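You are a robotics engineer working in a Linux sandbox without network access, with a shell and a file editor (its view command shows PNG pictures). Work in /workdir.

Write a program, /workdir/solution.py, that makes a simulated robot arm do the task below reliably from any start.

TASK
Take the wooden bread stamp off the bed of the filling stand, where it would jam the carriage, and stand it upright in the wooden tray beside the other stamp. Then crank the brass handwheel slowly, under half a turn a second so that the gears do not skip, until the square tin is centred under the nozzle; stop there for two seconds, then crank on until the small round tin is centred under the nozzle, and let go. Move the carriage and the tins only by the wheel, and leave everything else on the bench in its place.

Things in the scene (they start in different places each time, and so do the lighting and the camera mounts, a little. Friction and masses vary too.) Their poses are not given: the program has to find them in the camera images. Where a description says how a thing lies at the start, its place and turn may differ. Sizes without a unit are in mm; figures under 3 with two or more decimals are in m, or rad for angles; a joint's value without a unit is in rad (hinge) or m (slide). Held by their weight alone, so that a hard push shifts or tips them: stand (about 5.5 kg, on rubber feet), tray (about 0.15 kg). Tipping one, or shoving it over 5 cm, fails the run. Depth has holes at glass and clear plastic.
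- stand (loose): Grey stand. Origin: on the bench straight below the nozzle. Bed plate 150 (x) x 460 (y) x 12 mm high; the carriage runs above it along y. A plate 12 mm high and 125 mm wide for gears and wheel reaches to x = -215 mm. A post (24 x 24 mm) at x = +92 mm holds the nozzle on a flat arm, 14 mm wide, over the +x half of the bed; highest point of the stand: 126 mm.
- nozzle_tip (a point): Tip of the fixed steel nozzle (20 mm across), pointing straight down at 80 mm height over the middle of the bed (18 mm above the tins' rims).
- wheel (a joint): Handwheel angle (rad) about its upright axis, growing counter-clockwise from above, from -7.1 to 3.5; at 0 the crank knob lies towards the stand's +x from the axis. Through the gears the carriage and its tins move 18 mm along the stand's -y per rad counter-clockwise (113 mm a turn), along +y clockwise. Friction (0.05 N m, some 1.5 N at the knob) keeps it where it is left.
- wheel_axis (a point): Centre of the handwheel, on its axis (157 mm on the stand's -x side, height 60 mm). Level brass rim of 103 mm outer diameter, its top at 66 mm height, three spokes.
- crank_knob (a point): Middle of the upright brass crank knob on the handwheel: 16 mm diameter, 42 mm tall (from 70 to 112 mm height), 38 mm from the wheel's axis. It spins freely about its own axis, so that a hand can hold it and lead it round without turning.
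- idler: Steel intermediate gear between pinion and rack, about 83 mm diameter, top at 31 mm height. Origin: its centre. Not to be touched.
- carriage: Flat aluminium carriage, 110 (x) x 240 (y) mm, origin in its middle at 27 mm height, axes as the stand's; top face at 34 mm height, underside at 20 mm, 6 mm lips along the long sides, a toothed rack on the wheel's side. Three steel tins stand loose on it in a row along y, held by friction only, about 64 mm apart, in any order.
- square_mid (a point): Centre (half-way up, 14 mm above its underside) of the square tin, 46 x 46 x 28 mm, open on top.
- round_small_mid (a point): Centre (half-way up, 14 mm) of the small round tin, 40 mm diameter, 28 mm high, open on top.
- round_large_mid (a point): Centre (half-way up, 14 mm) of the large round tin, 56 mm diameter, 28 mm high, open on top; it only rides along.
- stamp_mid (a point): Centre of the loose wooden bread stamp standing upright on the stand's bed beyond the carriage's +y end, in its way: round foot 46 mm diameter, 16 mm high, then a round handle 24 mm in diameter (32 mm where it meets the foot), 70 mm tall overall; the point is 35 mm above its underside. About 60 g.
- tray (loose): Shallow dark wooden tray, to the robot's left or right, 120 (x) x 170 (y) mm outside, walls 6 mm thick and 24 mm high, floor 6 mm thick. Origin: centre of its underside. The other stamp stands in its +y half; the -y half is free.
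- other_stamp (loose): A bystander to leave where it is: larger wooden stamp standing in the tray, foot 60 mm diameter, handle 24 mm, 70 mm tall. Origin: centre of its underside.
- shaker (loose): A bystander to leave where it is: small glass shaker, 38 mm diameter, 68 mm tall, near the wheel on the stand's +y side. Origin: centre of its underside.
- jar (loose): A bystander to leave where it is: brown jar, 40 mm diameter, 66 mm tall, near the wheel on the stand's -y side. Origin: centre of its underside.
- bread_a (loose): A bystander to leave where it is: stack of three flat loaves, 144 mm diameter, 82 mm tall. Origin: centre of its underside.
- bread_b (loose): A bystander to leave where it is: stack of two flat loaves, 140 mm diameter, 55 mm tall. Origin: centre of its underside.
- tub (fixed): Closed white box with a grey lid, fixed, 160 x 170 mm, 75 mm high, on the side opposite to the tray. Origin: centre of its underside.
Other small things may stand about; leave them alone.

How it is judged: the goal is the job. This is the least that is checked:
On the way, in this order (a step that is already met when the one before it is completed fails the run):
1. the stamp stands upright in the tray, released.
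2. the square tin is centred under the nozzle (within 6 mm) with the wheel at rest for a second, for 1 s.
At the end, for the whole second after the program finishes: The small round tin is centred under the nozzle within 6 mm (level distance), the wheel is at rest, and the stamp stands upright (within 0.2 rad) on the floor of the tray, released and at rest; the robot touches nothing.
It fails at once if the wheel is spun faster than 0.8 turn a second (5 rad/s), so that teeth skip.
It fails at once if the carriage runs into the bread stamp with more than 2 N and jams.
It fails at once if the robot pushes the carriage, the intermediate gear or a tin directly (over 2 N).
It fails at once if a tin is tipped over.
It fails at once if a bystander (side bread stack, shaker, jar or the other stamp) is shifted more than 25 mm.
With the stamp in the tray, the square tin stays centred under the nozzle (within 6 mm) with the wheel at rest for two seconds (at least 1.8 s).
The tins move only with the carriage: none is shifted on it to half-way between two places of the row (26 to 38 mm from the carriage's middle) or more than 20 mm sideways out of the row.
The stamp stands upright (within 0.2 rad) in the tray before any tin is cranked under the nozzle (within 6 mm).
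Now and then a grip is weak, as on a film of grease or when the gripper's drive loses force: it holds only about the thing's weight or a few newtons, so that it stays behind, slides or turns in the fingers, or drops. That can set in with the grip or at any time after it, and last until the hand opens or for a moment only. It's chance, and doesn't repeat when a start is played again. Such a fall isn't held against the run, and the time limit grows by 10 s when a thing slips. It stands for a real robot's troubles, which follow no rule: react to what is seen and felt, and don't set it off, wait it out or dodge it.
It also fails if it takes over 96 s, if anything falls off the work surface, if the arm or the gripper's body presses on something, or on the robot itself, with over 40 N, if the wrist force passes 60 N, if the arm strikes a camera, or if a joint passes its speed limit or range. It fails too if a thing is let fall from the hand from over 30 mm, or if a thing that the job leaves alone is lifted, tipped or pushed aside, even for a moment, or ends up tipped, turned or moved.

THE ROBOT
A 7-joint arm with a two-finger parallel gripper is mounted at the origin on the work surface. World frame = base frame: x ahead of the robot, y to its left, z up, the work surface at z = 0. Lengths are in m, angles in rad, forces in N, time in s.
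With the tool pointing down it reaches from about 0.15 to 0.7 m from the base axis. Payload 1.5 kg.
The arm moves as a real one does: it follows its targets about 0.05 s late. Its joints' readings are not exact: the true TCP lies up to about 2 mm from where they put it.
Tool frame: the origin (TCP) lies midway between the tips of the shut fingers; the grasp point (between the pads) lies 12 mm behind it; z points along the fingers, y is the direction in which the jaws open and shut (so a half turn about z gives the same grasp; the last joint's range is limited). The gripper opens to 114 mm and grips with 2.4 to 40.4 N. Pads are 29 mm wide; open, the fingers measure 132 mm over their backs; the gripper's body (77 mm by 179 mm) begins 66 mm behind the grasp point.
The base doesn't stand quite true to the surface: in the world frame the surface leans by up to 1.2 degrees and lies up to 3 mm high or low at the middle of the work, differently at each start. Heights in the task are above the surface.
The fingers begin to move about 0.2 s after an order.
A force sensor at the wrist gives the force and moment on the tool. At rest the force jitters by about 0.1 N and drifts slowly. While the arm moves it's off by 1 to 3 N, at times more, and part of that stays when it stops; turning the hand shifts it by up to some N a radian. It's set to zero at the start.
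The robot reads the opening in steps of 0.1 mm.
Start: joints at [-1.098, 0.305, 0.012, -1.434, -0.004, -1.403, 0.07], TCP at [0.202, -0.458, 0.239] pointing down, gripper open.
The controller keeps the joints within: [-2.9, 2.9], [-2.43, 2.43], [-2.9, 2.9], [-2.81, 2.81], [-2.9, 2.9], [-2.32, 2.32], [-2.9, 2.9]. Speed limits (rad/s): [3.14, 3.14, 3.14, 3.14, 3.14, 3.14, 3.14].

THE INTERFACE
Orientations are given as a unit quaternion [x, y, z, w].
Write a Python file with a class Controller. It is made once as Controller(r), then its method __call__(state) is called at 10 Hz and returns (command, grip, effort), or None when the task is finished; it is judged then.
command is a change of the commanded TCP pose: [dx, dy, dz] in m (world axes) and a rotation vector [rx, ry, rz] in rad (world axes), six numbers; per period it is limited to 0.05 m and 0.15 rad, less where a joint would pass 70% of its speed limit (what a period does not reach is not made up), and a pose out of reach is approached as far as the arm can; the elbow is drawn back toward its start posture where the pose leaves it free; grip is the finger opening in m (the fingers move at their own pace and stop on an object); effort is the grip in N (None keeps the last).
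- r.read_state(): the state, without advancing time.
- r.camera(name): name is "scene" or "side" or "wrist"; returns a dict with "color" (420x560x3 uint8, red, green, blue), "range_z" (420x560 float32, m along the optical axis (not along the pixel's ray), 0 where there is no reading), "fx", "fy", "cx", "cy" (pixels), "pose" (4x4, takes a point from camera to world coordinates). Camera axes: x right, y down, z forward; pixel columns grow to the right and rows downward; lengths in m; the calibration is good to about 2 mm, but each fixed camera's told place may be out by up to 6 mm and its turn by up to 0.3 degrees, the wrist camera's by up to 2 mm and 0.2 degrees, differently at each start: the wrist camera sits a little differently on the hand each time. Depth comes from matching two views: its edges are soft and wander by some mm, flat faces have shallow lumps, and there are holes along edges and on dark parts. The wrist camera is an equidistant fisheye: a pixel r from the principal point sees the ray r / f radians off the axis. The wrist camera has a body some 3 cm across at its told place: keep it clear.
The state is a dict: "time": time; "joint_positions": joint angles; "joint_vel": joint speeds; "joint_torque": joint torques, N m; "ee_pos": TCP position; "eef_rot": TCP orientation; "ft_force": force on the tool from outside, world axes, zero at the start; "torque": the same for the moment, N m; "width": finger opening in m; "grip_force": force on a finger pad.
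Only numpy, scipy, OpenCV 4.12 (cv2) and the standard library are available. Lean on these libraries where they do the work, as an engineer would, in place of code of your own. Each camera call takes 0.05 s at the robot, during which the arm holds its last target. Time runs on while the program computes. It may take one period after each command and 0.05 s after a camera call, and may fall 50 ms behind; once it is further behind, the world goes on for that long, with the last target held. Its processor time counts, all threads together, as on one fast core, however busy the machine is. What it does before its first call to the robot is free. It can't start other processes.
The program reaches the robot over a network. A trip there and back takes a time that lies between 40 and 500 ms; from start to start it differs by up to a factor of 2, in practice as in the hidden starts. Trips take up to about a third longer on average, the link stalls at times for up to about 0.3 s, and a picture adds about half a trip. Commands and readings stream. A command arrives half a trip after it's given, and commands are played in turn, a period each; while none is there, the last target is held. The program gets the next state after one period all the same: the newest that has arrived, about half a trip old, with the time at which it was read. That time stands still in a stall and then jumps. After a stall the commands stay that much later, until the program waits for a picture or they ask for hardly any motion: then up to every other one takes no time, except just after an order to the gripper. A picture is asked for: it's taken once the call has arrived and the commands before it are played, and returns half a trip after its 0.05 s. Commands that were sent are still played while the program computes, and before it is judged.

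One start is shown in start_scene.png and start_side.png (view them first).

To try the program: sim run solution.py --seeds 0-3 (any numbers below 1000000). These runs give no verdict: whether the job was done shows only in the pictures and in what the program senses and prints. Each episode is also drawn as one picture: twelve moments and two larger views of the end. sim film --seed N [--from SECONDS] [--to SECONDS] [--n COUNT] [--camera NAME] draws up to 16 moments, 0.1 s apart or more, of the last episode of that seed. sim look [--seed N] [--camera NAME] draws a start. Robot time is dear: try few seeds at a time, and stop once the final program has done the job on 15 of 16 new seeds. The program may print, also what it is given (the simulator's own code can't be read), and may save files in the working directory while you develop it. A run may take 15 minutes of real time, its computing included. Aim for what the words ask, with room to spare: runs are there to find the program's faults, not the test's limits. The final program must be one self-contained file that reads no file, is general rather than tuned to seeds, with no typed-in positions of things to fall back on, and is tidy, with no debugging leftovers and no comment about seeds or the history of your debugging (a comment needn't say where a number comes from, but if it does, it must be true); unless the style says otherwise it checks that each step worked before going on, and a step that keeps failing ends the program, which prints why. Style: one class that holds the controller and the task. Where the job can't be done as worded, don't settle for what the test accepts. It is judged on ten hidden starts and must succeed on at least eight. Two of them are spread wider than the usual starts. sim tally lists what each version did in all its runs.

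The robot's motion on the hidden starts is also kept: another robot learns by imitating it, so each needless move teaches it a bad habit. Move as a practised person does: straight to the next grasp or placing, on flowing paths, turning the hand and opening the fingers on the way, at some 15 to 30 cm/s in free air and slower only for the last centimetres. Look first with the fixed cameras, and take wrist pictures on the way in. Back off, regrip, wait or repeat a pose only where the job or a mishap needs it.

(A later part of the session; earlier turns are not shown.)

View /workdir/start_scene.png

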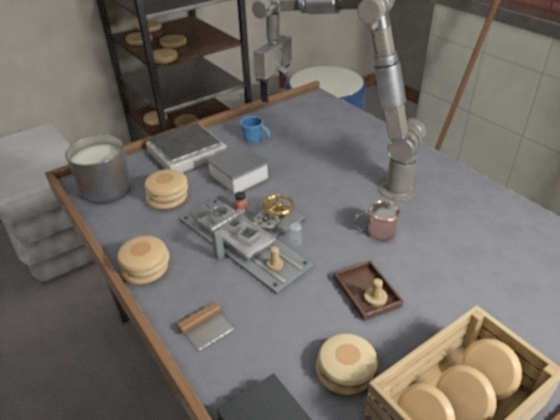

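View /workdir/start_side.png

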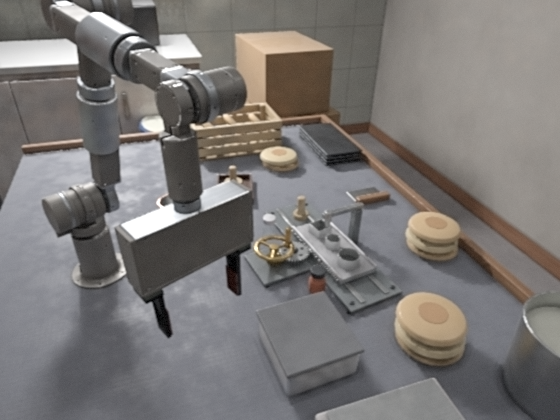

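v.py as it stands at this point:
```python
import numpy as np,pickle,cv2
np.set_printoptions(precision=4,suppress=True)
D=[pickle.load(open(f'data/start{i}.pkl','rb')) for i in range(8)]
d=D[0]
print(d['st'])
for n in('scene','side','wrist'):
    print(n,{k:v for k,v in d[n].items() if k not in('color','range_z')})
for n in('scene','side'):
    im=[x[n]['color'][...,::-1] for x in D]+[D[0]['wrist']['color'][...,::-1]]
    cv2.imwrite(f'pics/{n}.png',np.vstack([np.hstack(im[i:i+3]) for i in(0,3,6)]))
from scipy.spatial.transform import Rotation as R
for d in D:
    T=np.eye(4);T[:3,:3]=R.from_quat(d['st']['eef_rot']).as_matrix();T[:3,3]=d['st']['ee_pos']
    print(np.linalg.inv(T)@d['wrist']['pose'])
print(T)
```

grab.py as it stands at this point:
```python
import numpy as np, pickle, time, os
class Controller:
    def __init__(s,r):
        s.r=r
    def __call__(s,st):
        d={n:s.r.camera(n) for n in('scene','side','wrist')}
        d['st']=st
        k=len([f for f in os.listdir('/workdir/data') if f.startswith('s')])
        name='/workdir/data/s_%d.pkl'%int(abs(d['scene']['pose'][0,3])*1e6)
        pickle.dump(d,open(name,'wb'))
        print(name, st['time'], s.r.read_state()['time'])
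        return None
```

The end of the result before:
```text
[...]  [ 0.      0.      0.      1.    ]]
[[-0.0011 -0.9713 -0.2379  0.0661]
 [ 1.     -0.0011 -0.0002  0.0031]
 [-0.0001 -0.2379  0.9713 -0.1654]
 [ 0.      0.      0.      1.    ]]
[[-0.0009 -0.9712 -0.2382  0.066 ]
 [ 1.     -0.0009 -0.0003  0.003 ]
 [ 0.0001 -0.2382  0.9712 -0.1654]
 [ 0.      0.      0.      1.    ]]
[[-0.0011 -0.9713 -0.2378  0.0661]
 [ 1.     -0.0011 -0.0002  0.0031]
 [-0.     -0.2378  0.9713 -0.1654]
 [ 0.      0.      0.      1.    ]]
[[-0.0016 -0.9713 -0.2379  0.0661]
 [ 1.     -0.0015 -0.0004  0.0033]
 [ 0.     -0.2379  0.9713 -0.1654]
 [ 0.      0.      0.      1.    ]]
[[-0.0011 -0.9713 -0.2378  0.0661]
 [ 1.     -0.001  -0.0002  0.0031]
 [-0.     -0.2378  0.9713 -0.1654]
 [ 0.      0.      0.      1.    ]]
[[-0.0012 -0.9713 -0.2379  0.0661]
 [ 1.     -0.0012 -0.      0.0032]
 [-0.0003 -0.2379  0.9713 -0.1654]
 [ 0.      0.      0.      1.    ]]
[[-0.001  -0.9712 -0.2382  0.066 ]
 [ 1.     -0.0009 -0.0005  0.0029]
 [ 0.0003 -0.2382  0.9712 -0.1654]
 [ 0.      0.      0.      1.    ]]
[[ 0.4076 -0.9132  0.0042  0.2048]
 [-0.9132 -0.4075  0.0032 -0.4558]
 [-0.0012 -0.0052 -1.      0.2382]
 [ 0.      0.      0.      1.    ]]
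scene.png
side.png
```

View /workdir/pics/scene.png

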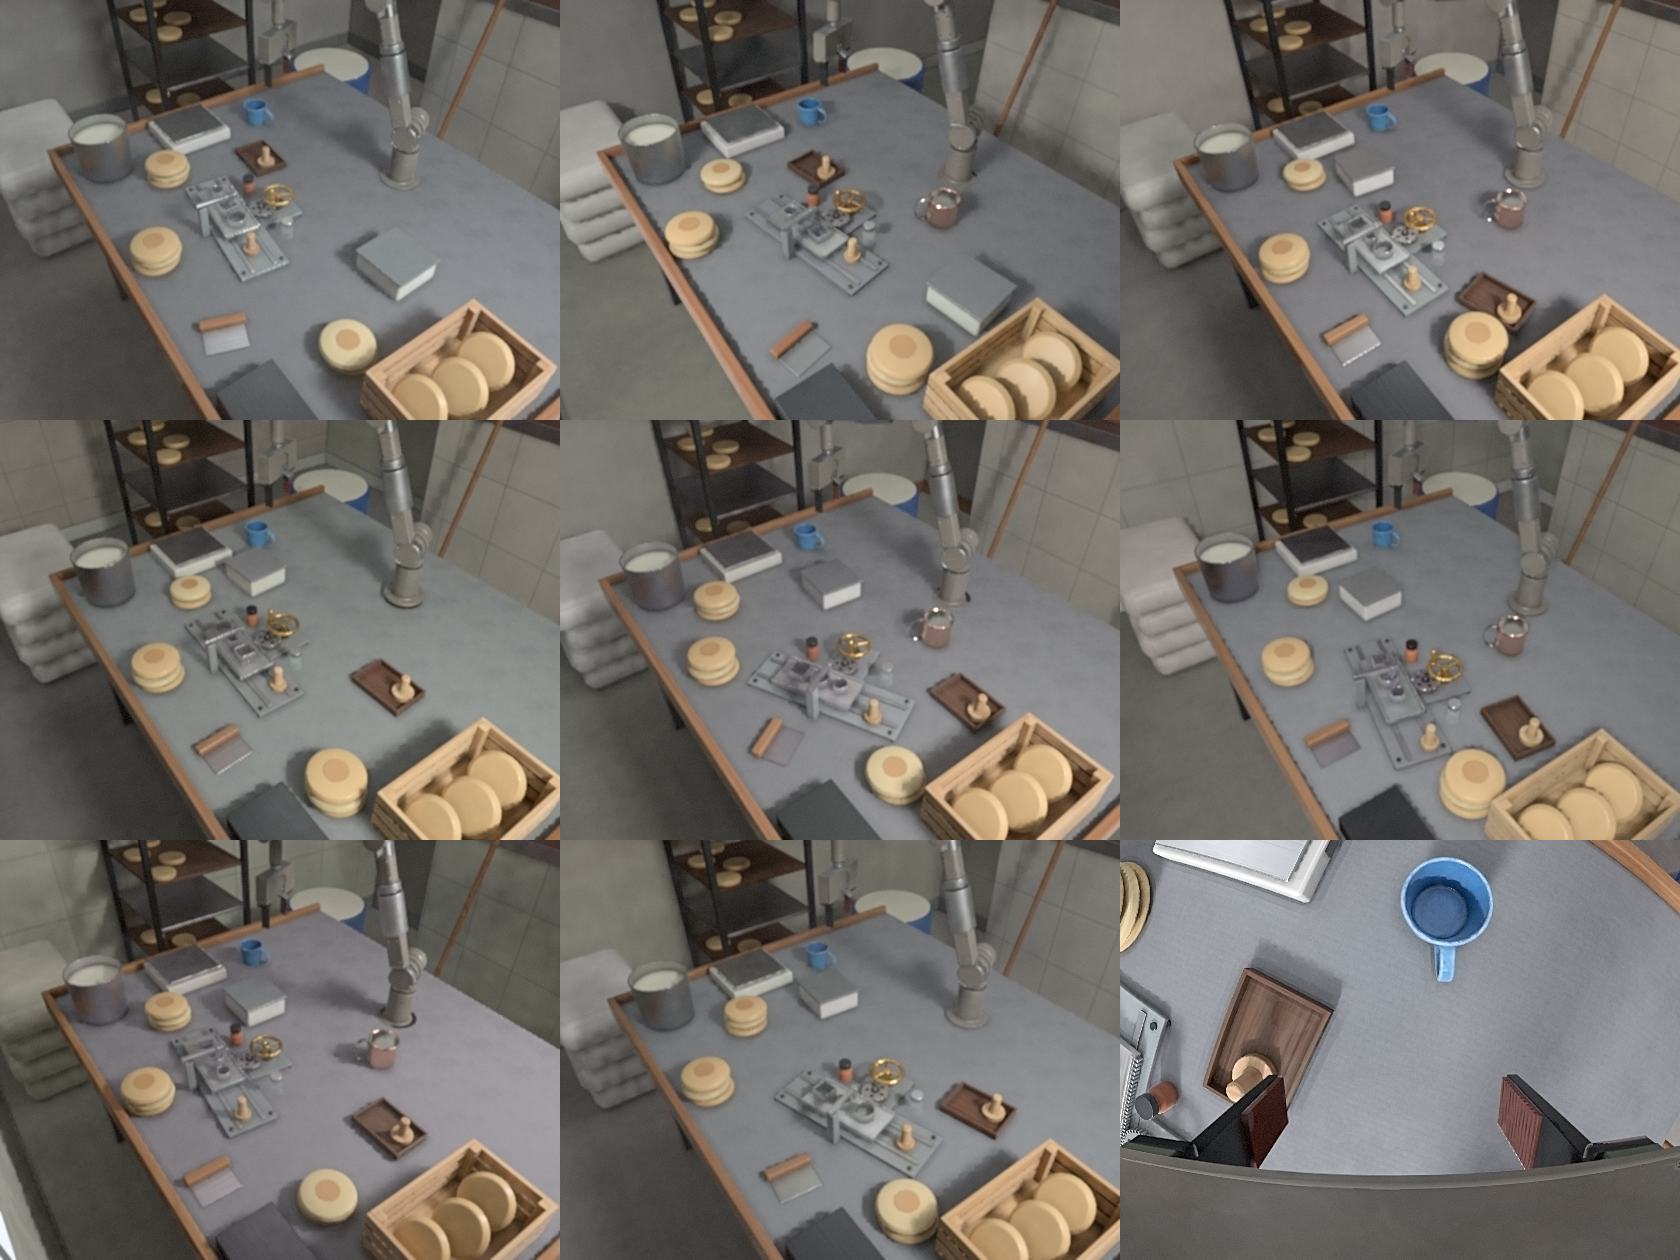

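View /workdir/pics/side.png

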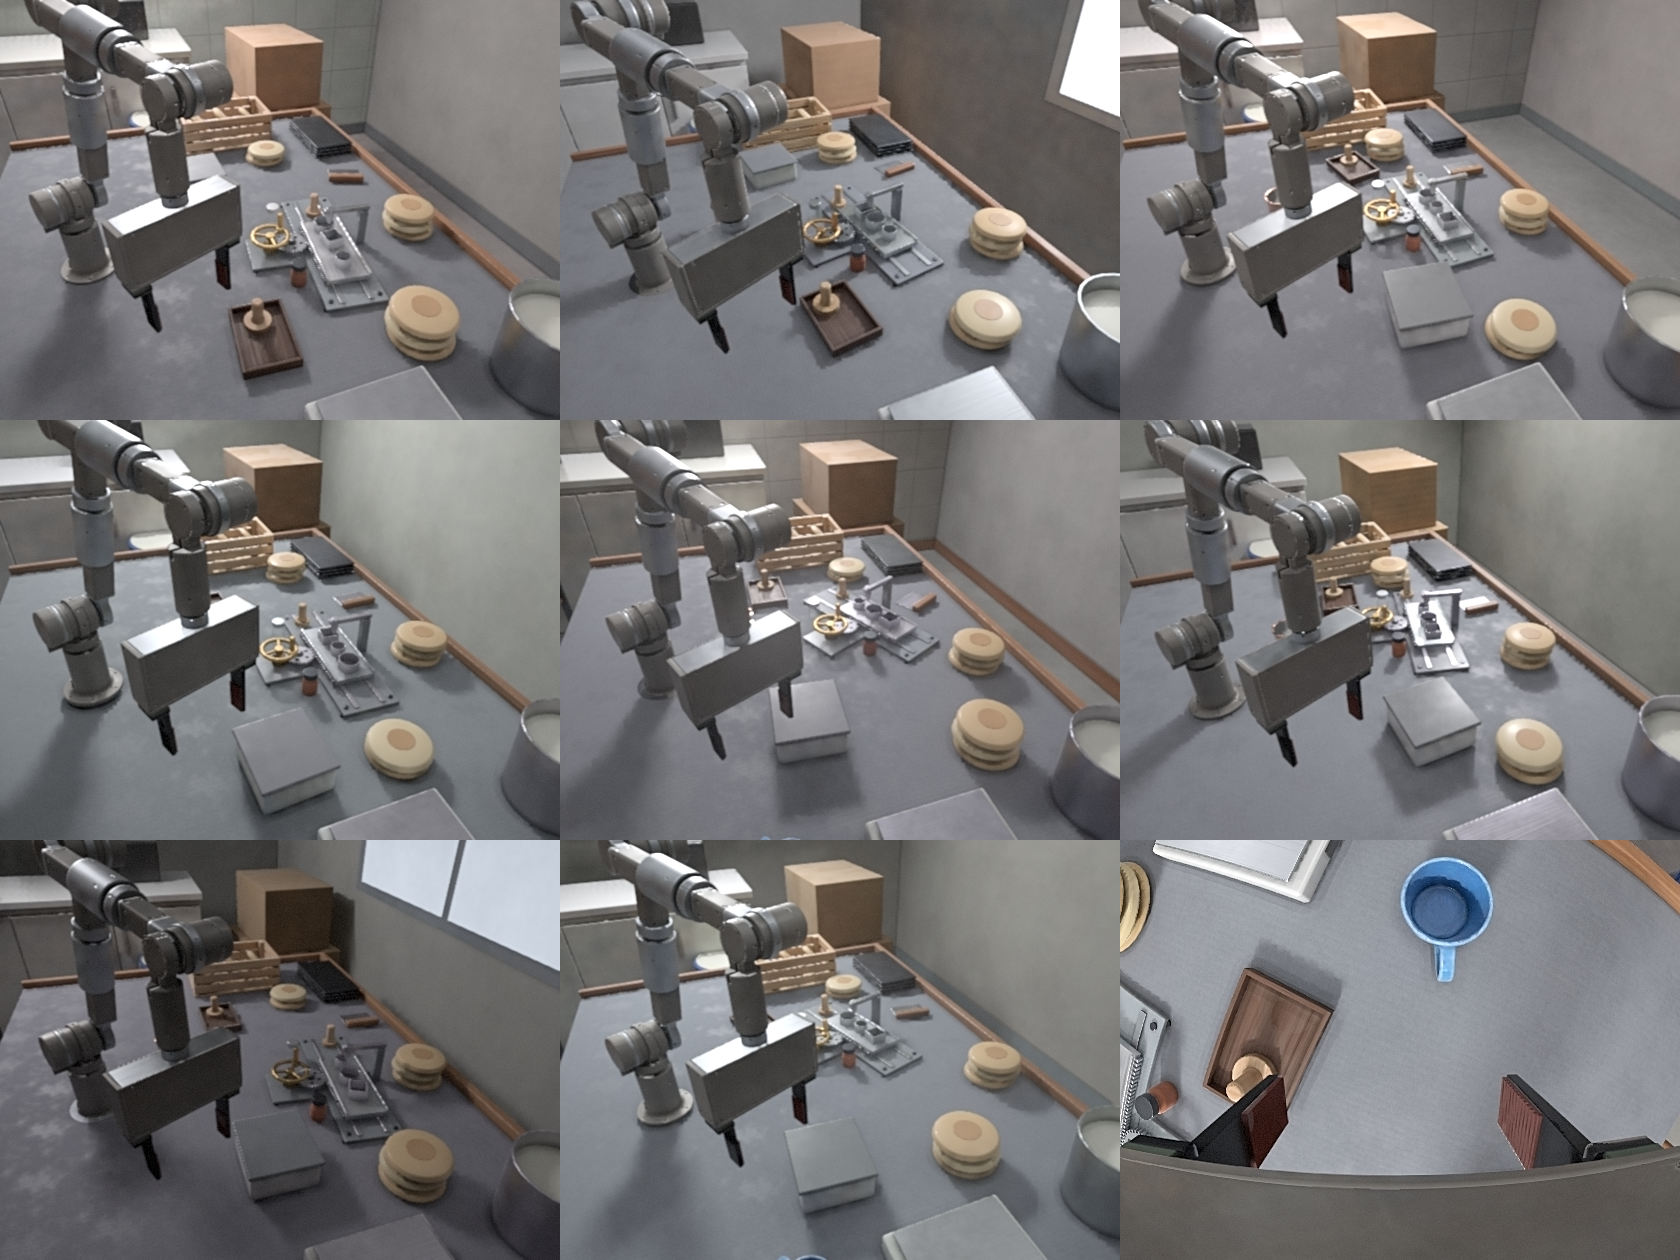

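```bash
cd /workdir; cat > u.py <<'E'
import numpy as np,pickle,cv2
np.set_printoptions(precision=4,suppress=True,linewidth=160)
def cloud(c,fish=False):
    v,u=np.mgrid[:420,:560]
    x=(u-c['cx'])/c['fx'];y=(v-c['cy'])/c['fy']
    if fish:
        r=np.hypot(x,y)+1e-9;k=np.tan(r)/r;x=x*k;y=y*k
    z=c['range_z'];P=np.stack([x*z,y*z,z],-1)@c['pose'][:3,:3].T+c['pose'][:3,3]
    return P,z>0
def plane(P):
    Q=P[(abs(P[:,2])<.025)&(P[:,0]>.1)&(P[:,0]<.8)&(abs(P[:,1])<.6)]
    m=np.ones(len(Q),bool);A=np.c_[Q[:,:2],np.ones(len(Q))]
    for t in(.01,.006,.004,.003,.003):
        p=np.linalg.lstsq(A[m],Q[m,2],rcond=None)[0];e=Q[:,2]-A@p;m=abs(e)<t
    return p,e[abs(e)<.008].std()
def top(P,C,x0,x1,y0,y1,res,hm=.13):
    H=np.full((int((x1-x0)/res),int((y1-y0)/res)),-1.);I=np.zeros(H.shape+(3,),np.uint8)
    o=np.argsort(P[:,2]);P=P[o];C=C[o]
    i=np.floor((x1-P[:,0])/res).astype(int);j=np.floor((y1-P[:,1])/res).astype(int)
    m=(i>=0)&(j>=0)&(i<H.shape[0])&(j<H.shape[1])&(P[:,2]<.15)
    H[i[m],j[m]]=P[m,2];I[i[m],j[m]]=C[m]
    J=cv2.applyColorMap(np.clip((H+.005)/hm*255,0,255).astype(np.uint8),cv2.COLORMAP_TURBO);J[H<-.5]=0
    return I[...,::-1],J
E
cat > v.py <<'E'
from u import *
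rows=[]
for i in (0,2,5):
    d=pickle.load(open(f'data/start{i}.pkl','rb'));row=[]
    for n in('scene','side'):
        P,m=cloud(d[n]);P=P[m];C=d[n]['color'][m];p,s=plane(P);print(p,s,p@[.45,0,1])
        P[:,2]-=P[:,:2]@p[:2]+p[2]
        I,J=top(P,C,.05,.8,-.6,.6,.004);row+=[I,J] if n=='scene' else [J]
    rows.append(np.hstack(row))
cv2.imwrite('pics/a.png',cv2.resize(np.vstack(rows),None,fx=2,fy=2,interpolation=0))
E
python3 v.py
```

View /workdir/pics/a.png

```text
[-0.0033  0.0143  0.0083] 0.0035499654538333463 0.0067858500959685885
[-0.0046  0.0147  0.0027] 0.0028081429583959937 0.0006367390022329134
[ 0.0058  0.0182 -0.0066] 0.0037217243633966175 -0.0040355426685458546
[ 0.0099  0.0168 -0.0035] 0.0027179913448704914 0.0009817529317595222
[-0.0024  0.0162  0.0013] 0.0036793516236581568 0.0002429754074342854
[0.0018 0.0226 0.0051] 0.0026312035433537417 0.005853046120442216
```

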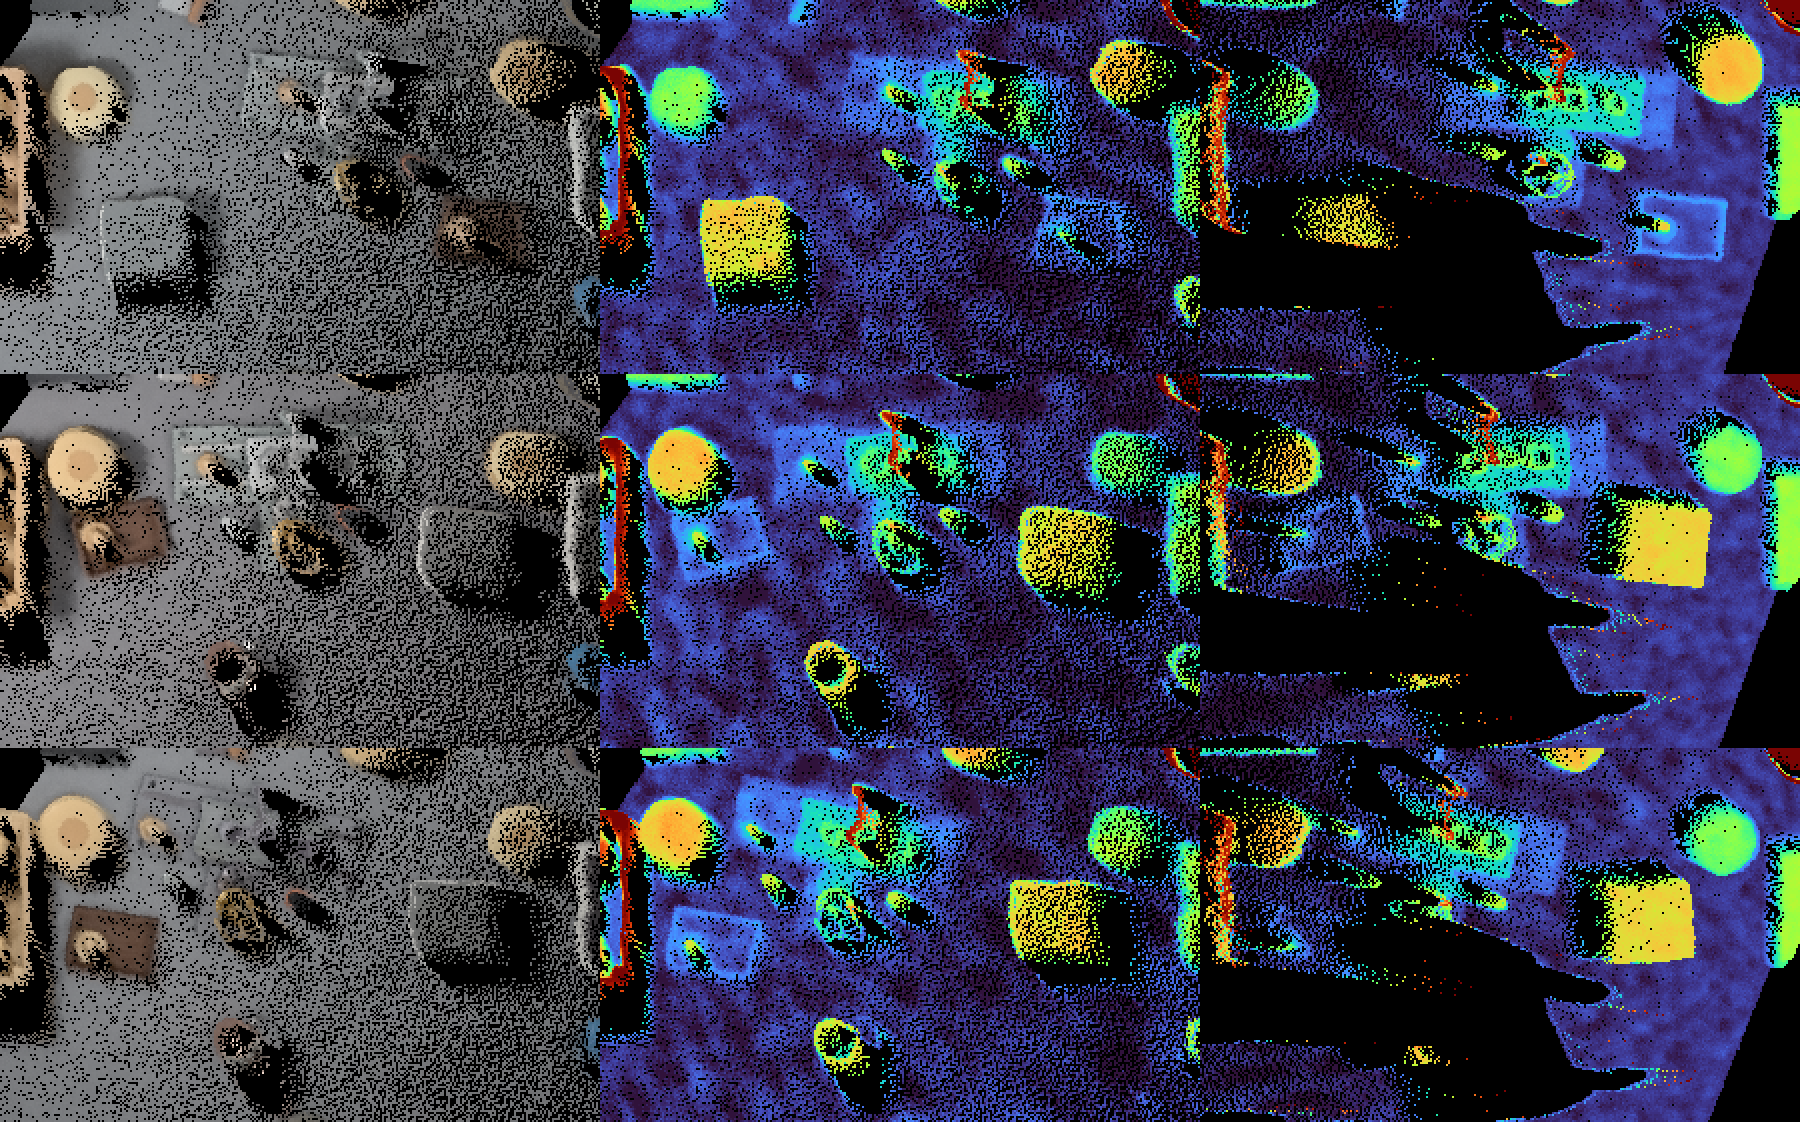

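```bash
cd /workdir; cat > grab.py <<'E'
import numpy as np, pickle, time, os
from scipy.spatial.transform import Rotation as R
class Controller:
    def __init__(s,r):
        s.r=r;s.g=s.run()
    def __call__(s,st):
        s.st=st
        return next(s.g,None)
    def run(s):
        key=int(abs(s.r.camera('scene')['pose'][0,3])*1e6)
        p=s.st['ee_pos'].copy();Q=R.from_quat(s.st['eef_rot']);out=[];log=[]
        for t in ([.42,-.1,.22],[.48,.06,.17],[.38,0,.15]):
            G=R.from_euler('x',np.pi);n=int(np.linalg.norm(t-p)/.02)+3
            w=np.sin(np.pi*(np.arange(n)+.5)/n);w/=w.sum()
            for k in w:
                yield np.r_[(t-p)*k,(G*Q.inv()).as_rotvec()*k],.05,None
                log.append((s.st['time'],s.st['ee_pos'],s.st['width'],s.st['ft_force']))
            p=np.array(t);Q=G
            t0=s.st['time'];c=s.r.camera('wrist');st=s.r.read_state();print(t0,st['time'],st['ee_pos'],st['joint_positions'].round(2),c['pose'][:3,3]);out.append(c)
        pickle.dump((out,log),open('/workdir/data/w_%d.pkl'%key,'wb'))
E
sim run grab.py --seeds 0-2; mv data/w_1129895.pkl data/w0.pkl;mv data/w_1149236.pkl data/w1.pkl;mv data/w_1145088.pkl data/w2.pkl
cat > v.py <<'E'
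from u import *
rows=[];r2=[]
for i in range(3):
    d,log=pickle.load(open(f'data/w{i}.pkl','rb'))
    if i==0:
        for l in log:print(*l)
    rows.append(np.hstack([c['color'][...,::-1] for c in d]));row=[]
    for c in d:
        P,m=cloud(c,True);p,s=plane(P[m]);print(p,s,p@[.45,0,1])
        H=P[...,2]-P[...,:2]@p[:2]-p[2]
        J=cv2.applyColorMap(np.clip((H+.005)/.135*255,0,255).astype(np.uint8),cv2.COLORMAP_TURBO);J[~m]=0;row.append(J)
    r2.append(np.hstack(row))
cv2.imwrite('pics/a.png',np.vstack(rows));cv2.imwrite('pics/b.png',np.vstack(r2))
E
python3 v.py
```

View /workdir/pics/a.png

View /workdir/pics/b.png

```text
seed 0: ran (6.32 s)
  peaks (forces smoothed over 0.04 s; joint_speed as a share of its limit): {'wrist_N': 1.93, 'joint_speed': 0.19}
  printed:
    2.4417 2.6583 [ 0.41699666 -0.10082191  0.22031524] [-0.41  0.12  0.29 -1.72 -0.04 -1.31 -0.11] [ 0.48230485 -0.10307091  0.38613389]
    3.7667 3.975 [0.47658053 0.05965944 0.17012931] [-0.04  0.27  0.3  -1.68 -0.09 -1.21  0.29] [0.54182094 0.05716329 0.3357875 ]
    4.7833 4.975 [ 0.37605432 -0.00449676  0.15034934] [-0.04  0.08  0.13 -1.96 -0.02 -1.1   0.11] [ 0.44436042 -0.00659335  0.31591023]
seed 1: ran (6.17 s)
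  peaks (forces smoothed over 0.04 s; joint_speed as a share of its limit): {'wrist_N': 1.61, 'joint_speed': 0.19}
  printed:
    2.4167 2.5833 [ 0.41893765 -0.09957573  0.22032061] [-0.41  0.12  0.29 -1.71 -0.04 -1.31 -0.11] [ 0.48436601 -0.10162409  0.38596314]
    3.6833 3.8583 [0.47913104 0.06154172 0.17003726] [-0.04  0.27  0.3  -1.67 -0.09 -1.21  0.28] [0.54443811 0.05914516 0.33584832]
    4.6583 4.8417 [ 0.37861307 -0.00218478  0.15029994] [-0.04  0.09  0.14 -1.95 -0.02 -1.1   0.11] [ 0.44669992 -0.00503655  0.31576564]
seed 2: ran (6.34 s)
  peaks (forces smoothed over 0.04 s; joint_speed as a share of its limit): {'wrist_N': 1.74, 'joint_speed': 0.19}
  printed:
    2.5167 2.675 [ 0.41700575 -0.10091781  0.22032026] [-0.41  0.12  0.29 -1.72 -0.04 -1.31 -0.11] [ 0.4822318  -0.10328385  0.38611285]
    3.7833 3.95 [0.47679939 0.05958175 0.17009253] [-0.04  0.27  0.3  -1.68 -0.09 -1.21  0.28] [0.5419068  0.05679686 0.33584723]
    4.7333 5.0 [ 0.37714107 -0.00284594  0.1502854 ] [-0.04  0.08  0.14 -1.96 -0.02 -1.1   0.11] [ 0.44243854 -0.00806887  0.31560795]
seed 0 drawn, picture: /workdir/pics/film_11_0.png
seed 1 drawn, picture: /workdir/pics/film_11_1.png
seed 2 drawn, picture: /workdir/pics/film_11_2.png
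3 run
0.2333 [ 0.2051 -0.4559  0.2383] 0.11424 [-0.0711  0.0028 -0.1133]
0.3417 [ 0.2048 -0.4559  0.239 ] 0.11424 [-0.4361  0.1036  0.0913]
0.425 [ 0.2049 -0.4557  0.2399] 0.11424 [-0.2406 -0.2181  0.328 ]
0.5417 [ 0.2047 -0.4525  0.2395] 0.106386 [-1.4365 -0.8156 -1.111 ]
0.6417 [ 0.2083 -0.4416  0.2386] 0.095574 [-0.9164  0.821   0.0739]
0.7167 [ 0.2159 -0.4324  0.2379] 0.087108 [-1.4561 -1.0329 -0.0482]
0.8417 [ 0.2309 -0.414   0.2367] 0.073032 [-0.2954 -0.6829 -0.0293]
0.925 [ 0.2389 -0.3989  0.236 ] 0.063546 [-0.6447 -0.6066 -1.0936]
1.0417 [ 0.251  -0.3773  0.235 ] 0.052122 [0.0612 0.6188 0.4234]
1.1417 [ 0.2627 -0.3567  0.234 ] 0.050286 [-0.2555  0.5215  0.1535]
1.2417 [ 0.2769 -0.3336  0.2329] 0.050082 [-1.1446  0.8478 -0.2411]
1.3417 [ 0.2916 -0.3095  0.2318] 0.04998 [-1.1902  0.6169 -1.5841]
1.4167 [ 0.3028 -0.2907  0.2308] 0.04998 [-1.0739 -0.1145 -1.447 ]
1.525 [ 0.3184 -0.2639  0.2296] 0.04998 [-1.1215  0.7867  0.2521]
1.6333 [ 0.3338 -0.2377  0.2283] 0.04998 [-0.1002  0.2025  1.2206]
1.75 [ 0.35   -0.2106  0.2269] 0.04998 [-0.6885  1.1182 -0.331 ]
1.8333 [ 0.3609 -0.1922  0.226 ] 0.04998 [-0.4664  0.5802 -0.033 ]
1.925 [ 0.3723 -0.1733  0.2258] 0.04998 [0.8254 0.5213 0.0156]
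2.0417 [ 0.3845 -0.1512  0.2247] 0.04998 [ 0.7086  0.6097 -0.2226]
2.1417 [ 0.3927 -0.1347  0.2231] 0.04998 [-1.3543  1.2193  0.0182]
2.2333 [ 0.4001 -0.1223  0.2224] 0.04998 [-0.5496  0.8139  0.2014]
2.3417 [ 0.4077 -0.1117  0.2218] 0.04998 [-0.1158  0.9971 -0.2509]
2.4417 [ 0.4137 -0.1046  0.2211] 0.04998 [-0.0992  1.0566 -0.9174]
2.7667 [ 0.4167 -0.1015  0.2202] 0.04998 [-0.5032 -0.0472 -0.3533]
2.8667 [ 0.4164 -0.1013  0.2197] 0.04998 [-0.7336 -0.4976 -0.0061]
2.9667 [ 0.4166 -0.0985  0.2179] 0.04998 [-2.3596 -1.7576  0.506 ]
3.0667 [ 0.4259 -0.0843  0.2151] 0.04998 [ 0.1322  1.0522 -0.077 ]
3.1667 [ 0.4314 -0.0677  0.2105] 0.04998 [-1.1511 -0.6005 -0.5548]
3.2667 [ 0.4387 -0.047   0.2046] 0.04998 [-0.2183 -0.6429  0.9505]
3.3667 [ 0.4464 -0.0247  0.1966] 0.04998 [-0.6347 -1.2692 -0.2061]
3.475 [0.4543 0.0008 0.1878] 0.04998 [-0.7389  0.1931 -0.7436]
3.5667 [0.4624 0.0224 0.1818] 0.04998 [-0.7491 -0.5866 -0.2877]
3.6667 [0.4689 0.0397 0.1764] 0.04998 [-1.2031 -0.1221 -0.4146]
3.7667 [0.4734 0.0536 0.1724] 0.04998 [-0.5542  0.4789  0.1464]
4.0833 [0.4767 0.058  0.1702] 0.04998 [-0.5975 -0.2987  0.0001]
4.1833 [0.4768 0.0567 0.1698] 0.04998 [ 0.6263 -0.347  -0.0491]
4.2833 [0.4678 0.0529 0.1674] 0.04998 [-0.75    0.3496 -0.1134]
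4.375 [0.4553 0.0448 0.165 ] 0.04998 [-1.1163  0.8974  0.1616]
4.4667 [0.439  0.0357 0.1619] 0.04998 [-0.1874  1.1871 -0.862 ]
4.575 [0.4179 0.023  0.158 ] 0.04998 [-0.4245  0.1566 -0.6183]
4.6833 [0.3984 0.0111 0.1546] 0.04998 [-0.9241 -1.8277  0.3076]
4.7833 [0.3844 0.0024 0.1522] 0.04998 [-1.8329 -0.5183 -0.3879]
[-0.0043  0.0142  0.0045] 0.0017120951408527473 0.002567650339363791
[-0.0039  0.0122  0.0045] 0.0012594920327047548 0.0027792549185339864
[-0.0043  0.0136  0.0044] 0.001285262324923787 0.0024374917171458487
[-0.0209  0.0001  0.0111] 0.0018540230977584164 0.0016786095084029094
[-0.021  -0.0014  0.0114] 0.0015464503851122747 0.0019252736393754622
[-0.0208 -0.0005  0.0107] 0.0015626202721024675 0.0013926825845731218
[ 0.0004  0.0128 -0.0023] 0.0012572278573373698 -0.002093131713087294
[ 0.0017  0.0118 -0.002 ] 0.0019262954663891278 -0.001287126628558355
[ 0.0003  0.0122 -0.002 ] 0.0012027333396600055 -0.0018207154901845578
```

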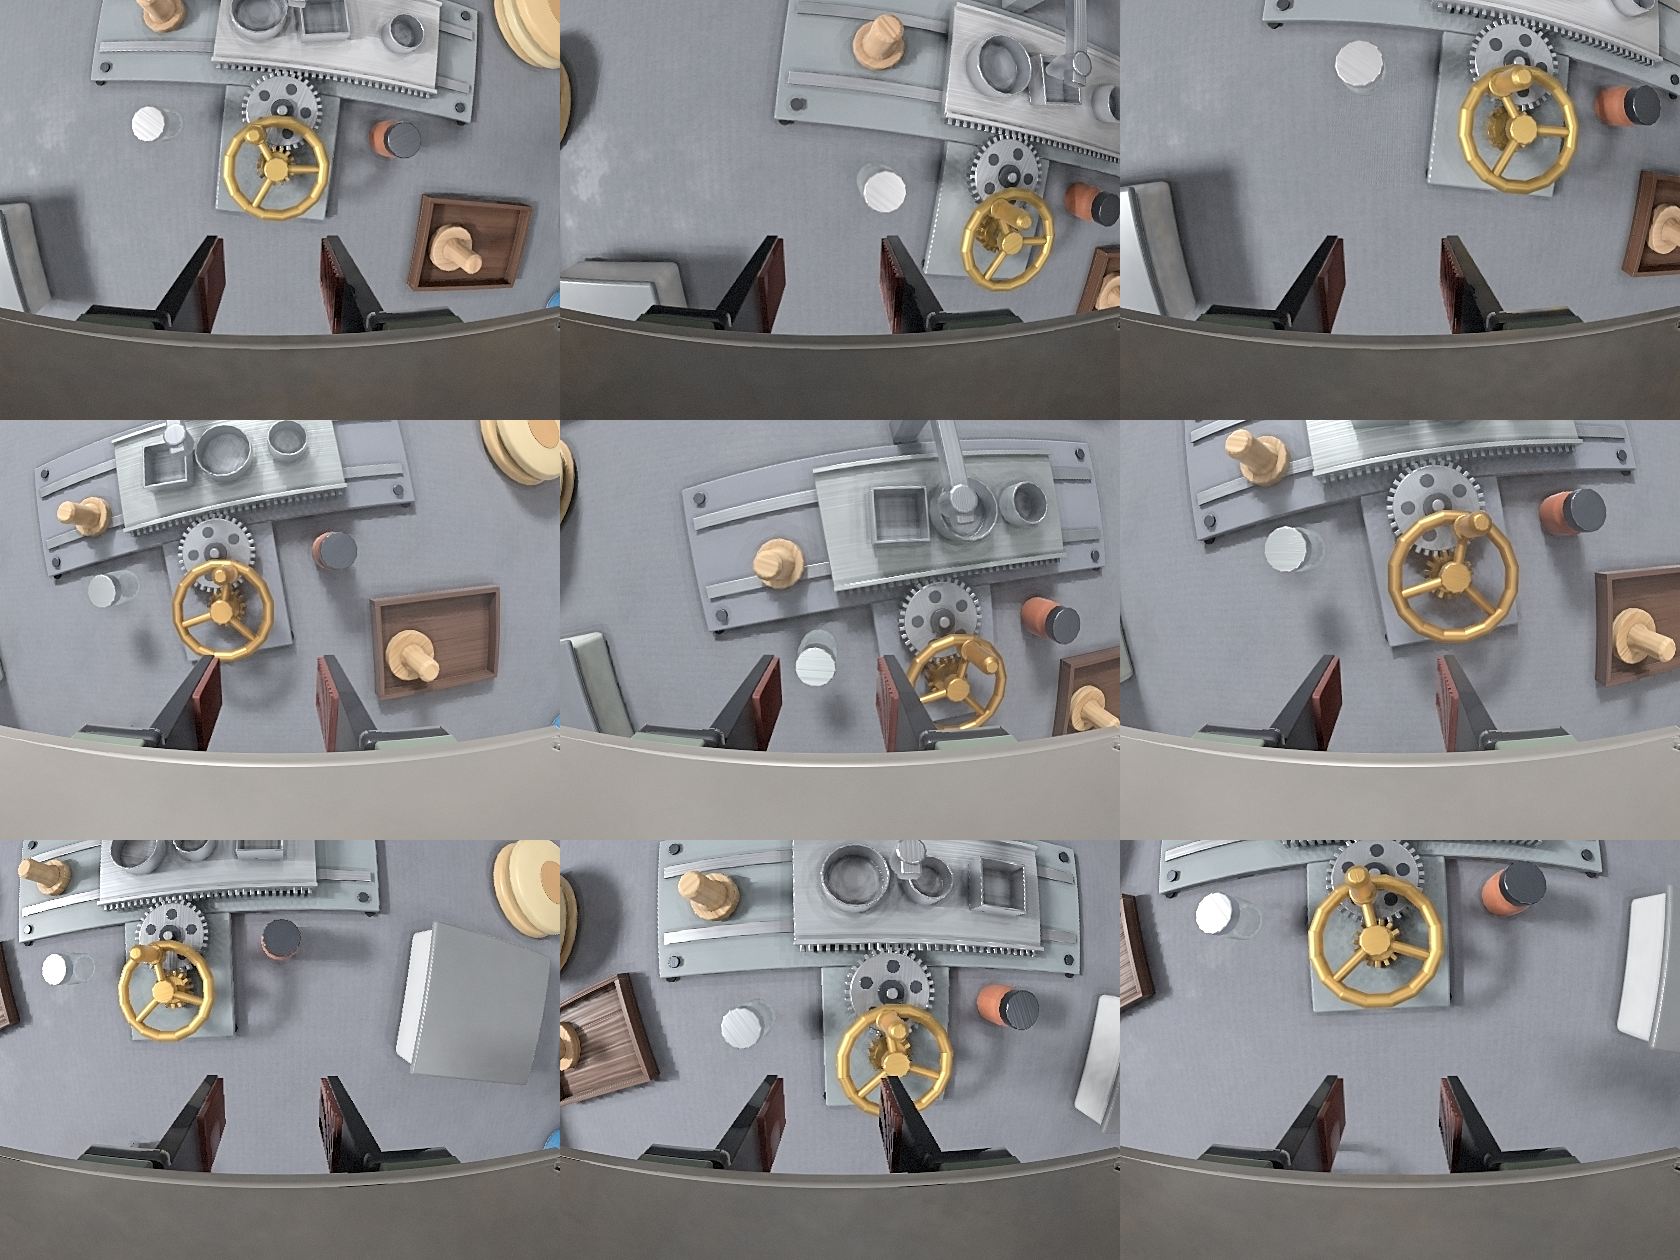

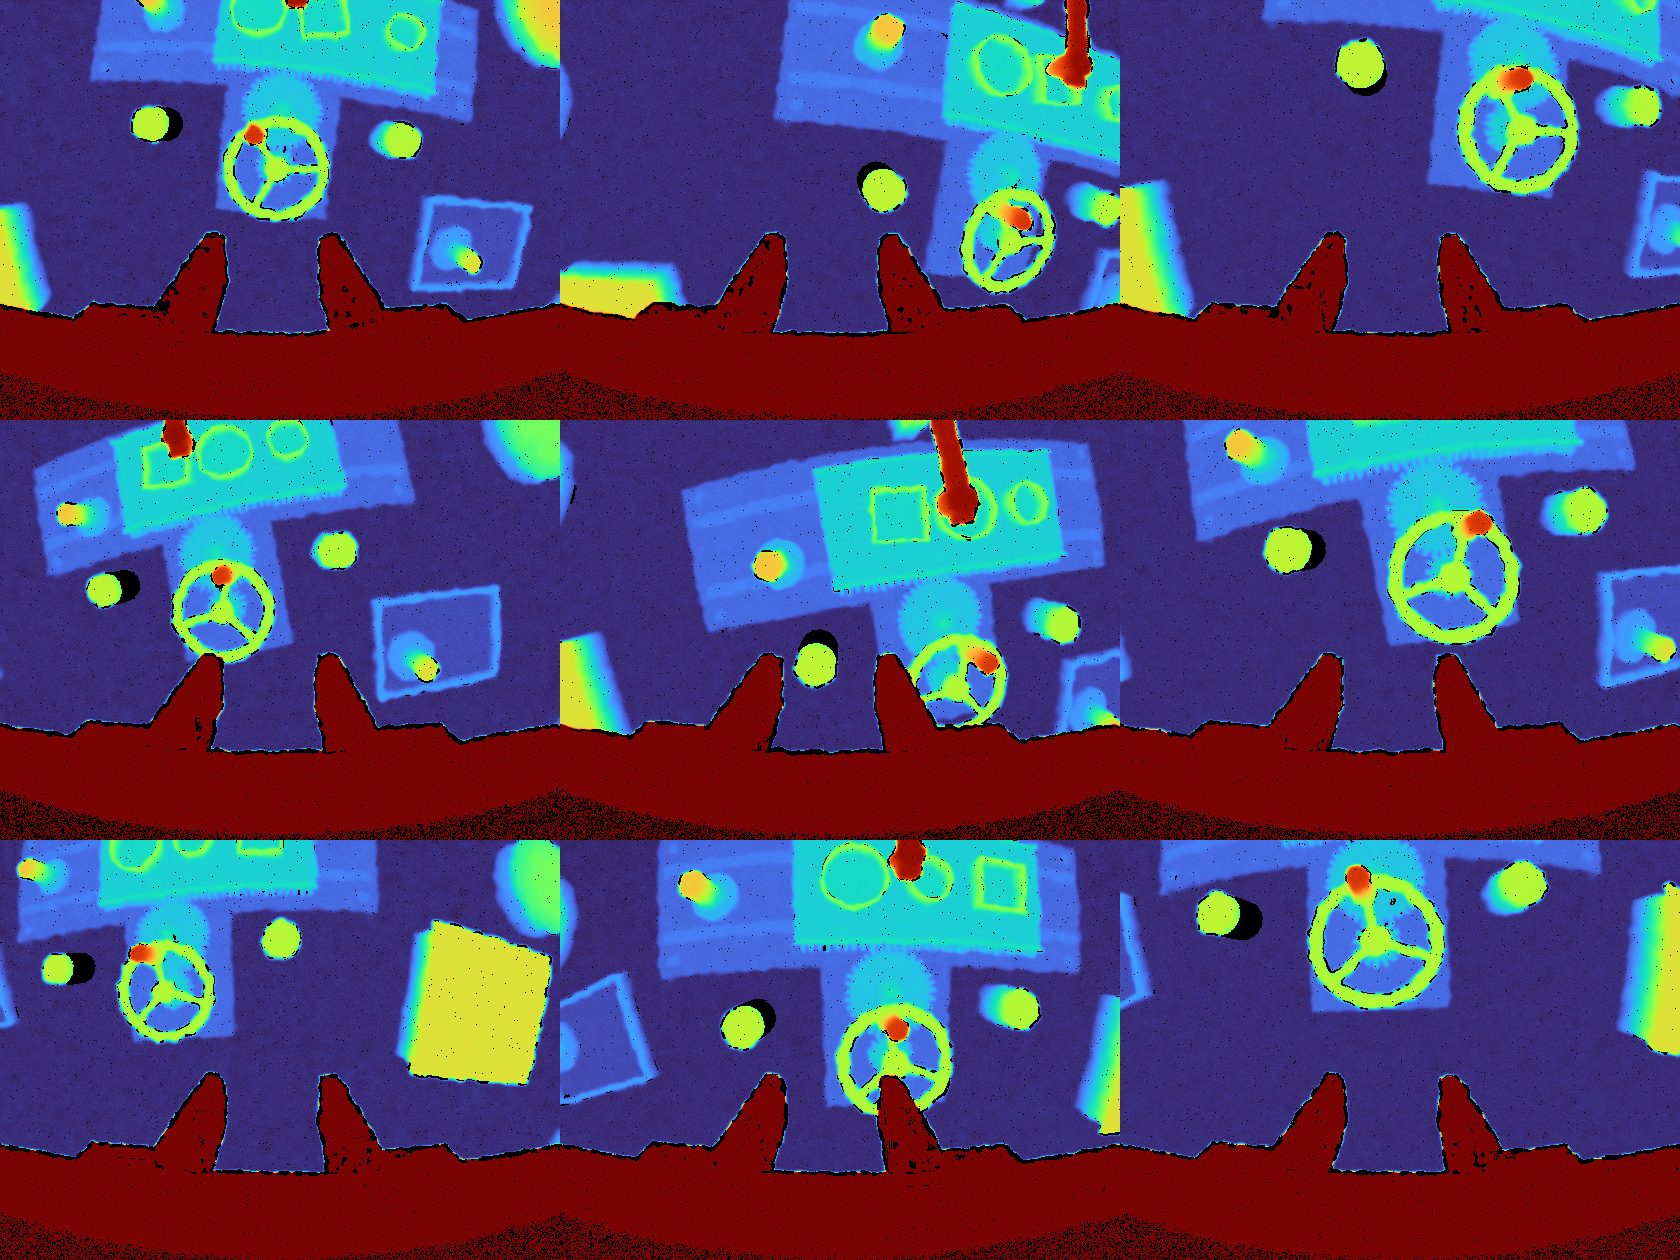

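```bash
cd /workdir; python3 -c "import matplotlib; print(matplotlib.__version__)"; cat > v.py <<'E'
from u import *
from scipy.spatial.transform import Rotation as R
def scat(a,b,xr,yr,C=None,s=5000):
    im=np.full((500,500,3),255,np.uint8)
    for g in np.arange(-.2,.3,.01):
        x=int((g-xr)*s);y=499-int((g-yr)*s);c=(0,0,0) if abs(g)<1e-6 else (220,220,220)
        cv2.line(im,(x,0),(x,499),c);cv2.line(im,(0,y),(499,y),c)
    for k,(x,y) in enumerate(zip(a,b)): cv2.circle(im,(int((x-xr)*s),499-int((y-yr)*s)),1,(200,0,0) if C is None else C[k,::-1].tolist(),-1)
    return im
d,_=pickle.load(open('data/w1.pkl','rb'));c=d[1]
P,m=cloud(c,True);p,s=plane(P[m]);C=c['color'][m];W=P[m];P=W.copy();P[:,2]-=P[:,:2]@p[:2]+p[2]
t=P[(P[:,2]>.078)&(P[:,2]<.09)&(P[:,1]>.08)&(P[:,0]>.45)&(C[:,0]>C[:,2]+40.)];ce=np.median(t,0);print(ce)
r=np.hypot(*(P[:,:2]-ce[:2]).T);k=r<.05
a=scat(r[k],P[k,2],0,0,C[k])
hsv=lambda x:cv2.cvtColor(x[None],cv2.COLOR_RGB2HSV)[0]
print('wood',np.percentile(hsv(C[(r<.02)]),[5,50,95],axis=0))
Tc=np.array([[-0.001,-0.9713,-0.238,0.066],[1,-0.001,0,0.003],[0,-0.238,0.9713,-0.1654],[0,0,0,1]])
T=Tc@np.linalg.inv(c['pose']);Q=W@T[:3,:3].T+T[:3,3];k=Q[:,2]<.01
b=scat(Q[k,1],-Q[k,2],-.1,-.01,C[k],2500);e=scat(Q[k,0],-Q[k,2],-.05,-.01,C[k],4000)
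cr=[cv2.resize(x[...,::-1],(500,500),interpolation=cv2.INTER_CUBIC) for x in(d[2]['color'][0:90,90:180],d[1]['color'][0:200,300:500],d[2]['color'][160:270,450:560])]
cv2.imwrite('pics/a.png',np.vstack([np.hstack([a,b,e]),np.hstack(cr)]))
for i in range(3):
    d,_=pickle.load(open(f'data/w{i}.pkl','rb'));h=cv2.cvtColor(d[1]['color'],cv2.COLOR_RGB2HSV)
    for nm,(u,v) in zip(('stamp','hub','jar','tray'),[[(320,42),(450,243),(520,198),(545,270)],[(218,143),(398,268),(475,190),(535,250)],[(150,52),(338,225),(430,160),(60,190)]][i]):
        print(nm,np.percentile(h[v-7:v+8,u-7:u+8].reshape(-1,3),[5,50,95],axis=0).T.tolist())
E
python3 v.py
```

View /workdir/pics/a.png

```text
[0.5318 0.1115 0.0816]
wood [[ 15.    64.45 129.  ]
 [ 16.    76.   215.  ]
 [ 17.    91.   243.  ]]
stamp [[14.0, 15.0, 15.0], [72.0, 80.0, 84.0], [183.0, 212.0, 229.0]]
hub [[20.0, 20.0, 21.0], [104.60000000000001, 124.0, 131.79999999999998], [182.4, 197.0, 210.0]]
jar [[8.0, 9.0, 9.0], [116.2, 128.0, 145.79999999999998], [111.0, 151.0, 174.0]]
tray [[9.0, 10.0, 14.0], [77.0, 97.0, 152.19999999999993], [50.6, 101.0, 138.59999999999997]]
stamp [[15.0, 16.0, 17.0], [69.0, 76.0, 88.0], [143.0, 212.0, 236.79999999999998]]
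hub [[17.0, 18.0, 18.0], [112.4, 124.0, 128.0], [183.0, 189.0, 194.0]]
jar [[7.0, 8.0, 8.0], [113.0, 117.0, 121.0], [152.2, 179.0, 196.0]]
tray [[7.0, 8.0, 9.0], [60.0, 67.0, 74.79999999999998], [78.0, 87.0, 113.79999999999998]]
stamp [[16.0, 16.0, 17.0], [75.2, 83.0, 96.0], [144.0, 153.0, 160.0]]
hub [[19.0, 19.0, 19.0], [120.2, 125.0, 128.0], [214.0, 219.0, 224.0]]
jar [[8.0, 8.0, 9.0], [118.0, 123.0, 126.0], [199.2, 217.0, 234.79999999999998]]
tray [[8.0, 8.0, 9.0], [37.2, 50.0, 58.0], [126.2, 153.0, 185.59999999999997]]
Traceback (most recent call last):
  File "<string>", line 1, in <module>
    import matplotlib; print(matplotlib.__version__)
    ^^^^^^^^^^^^^^^^^
ModuleNotFoundError: No module named 'matplotlib'
```

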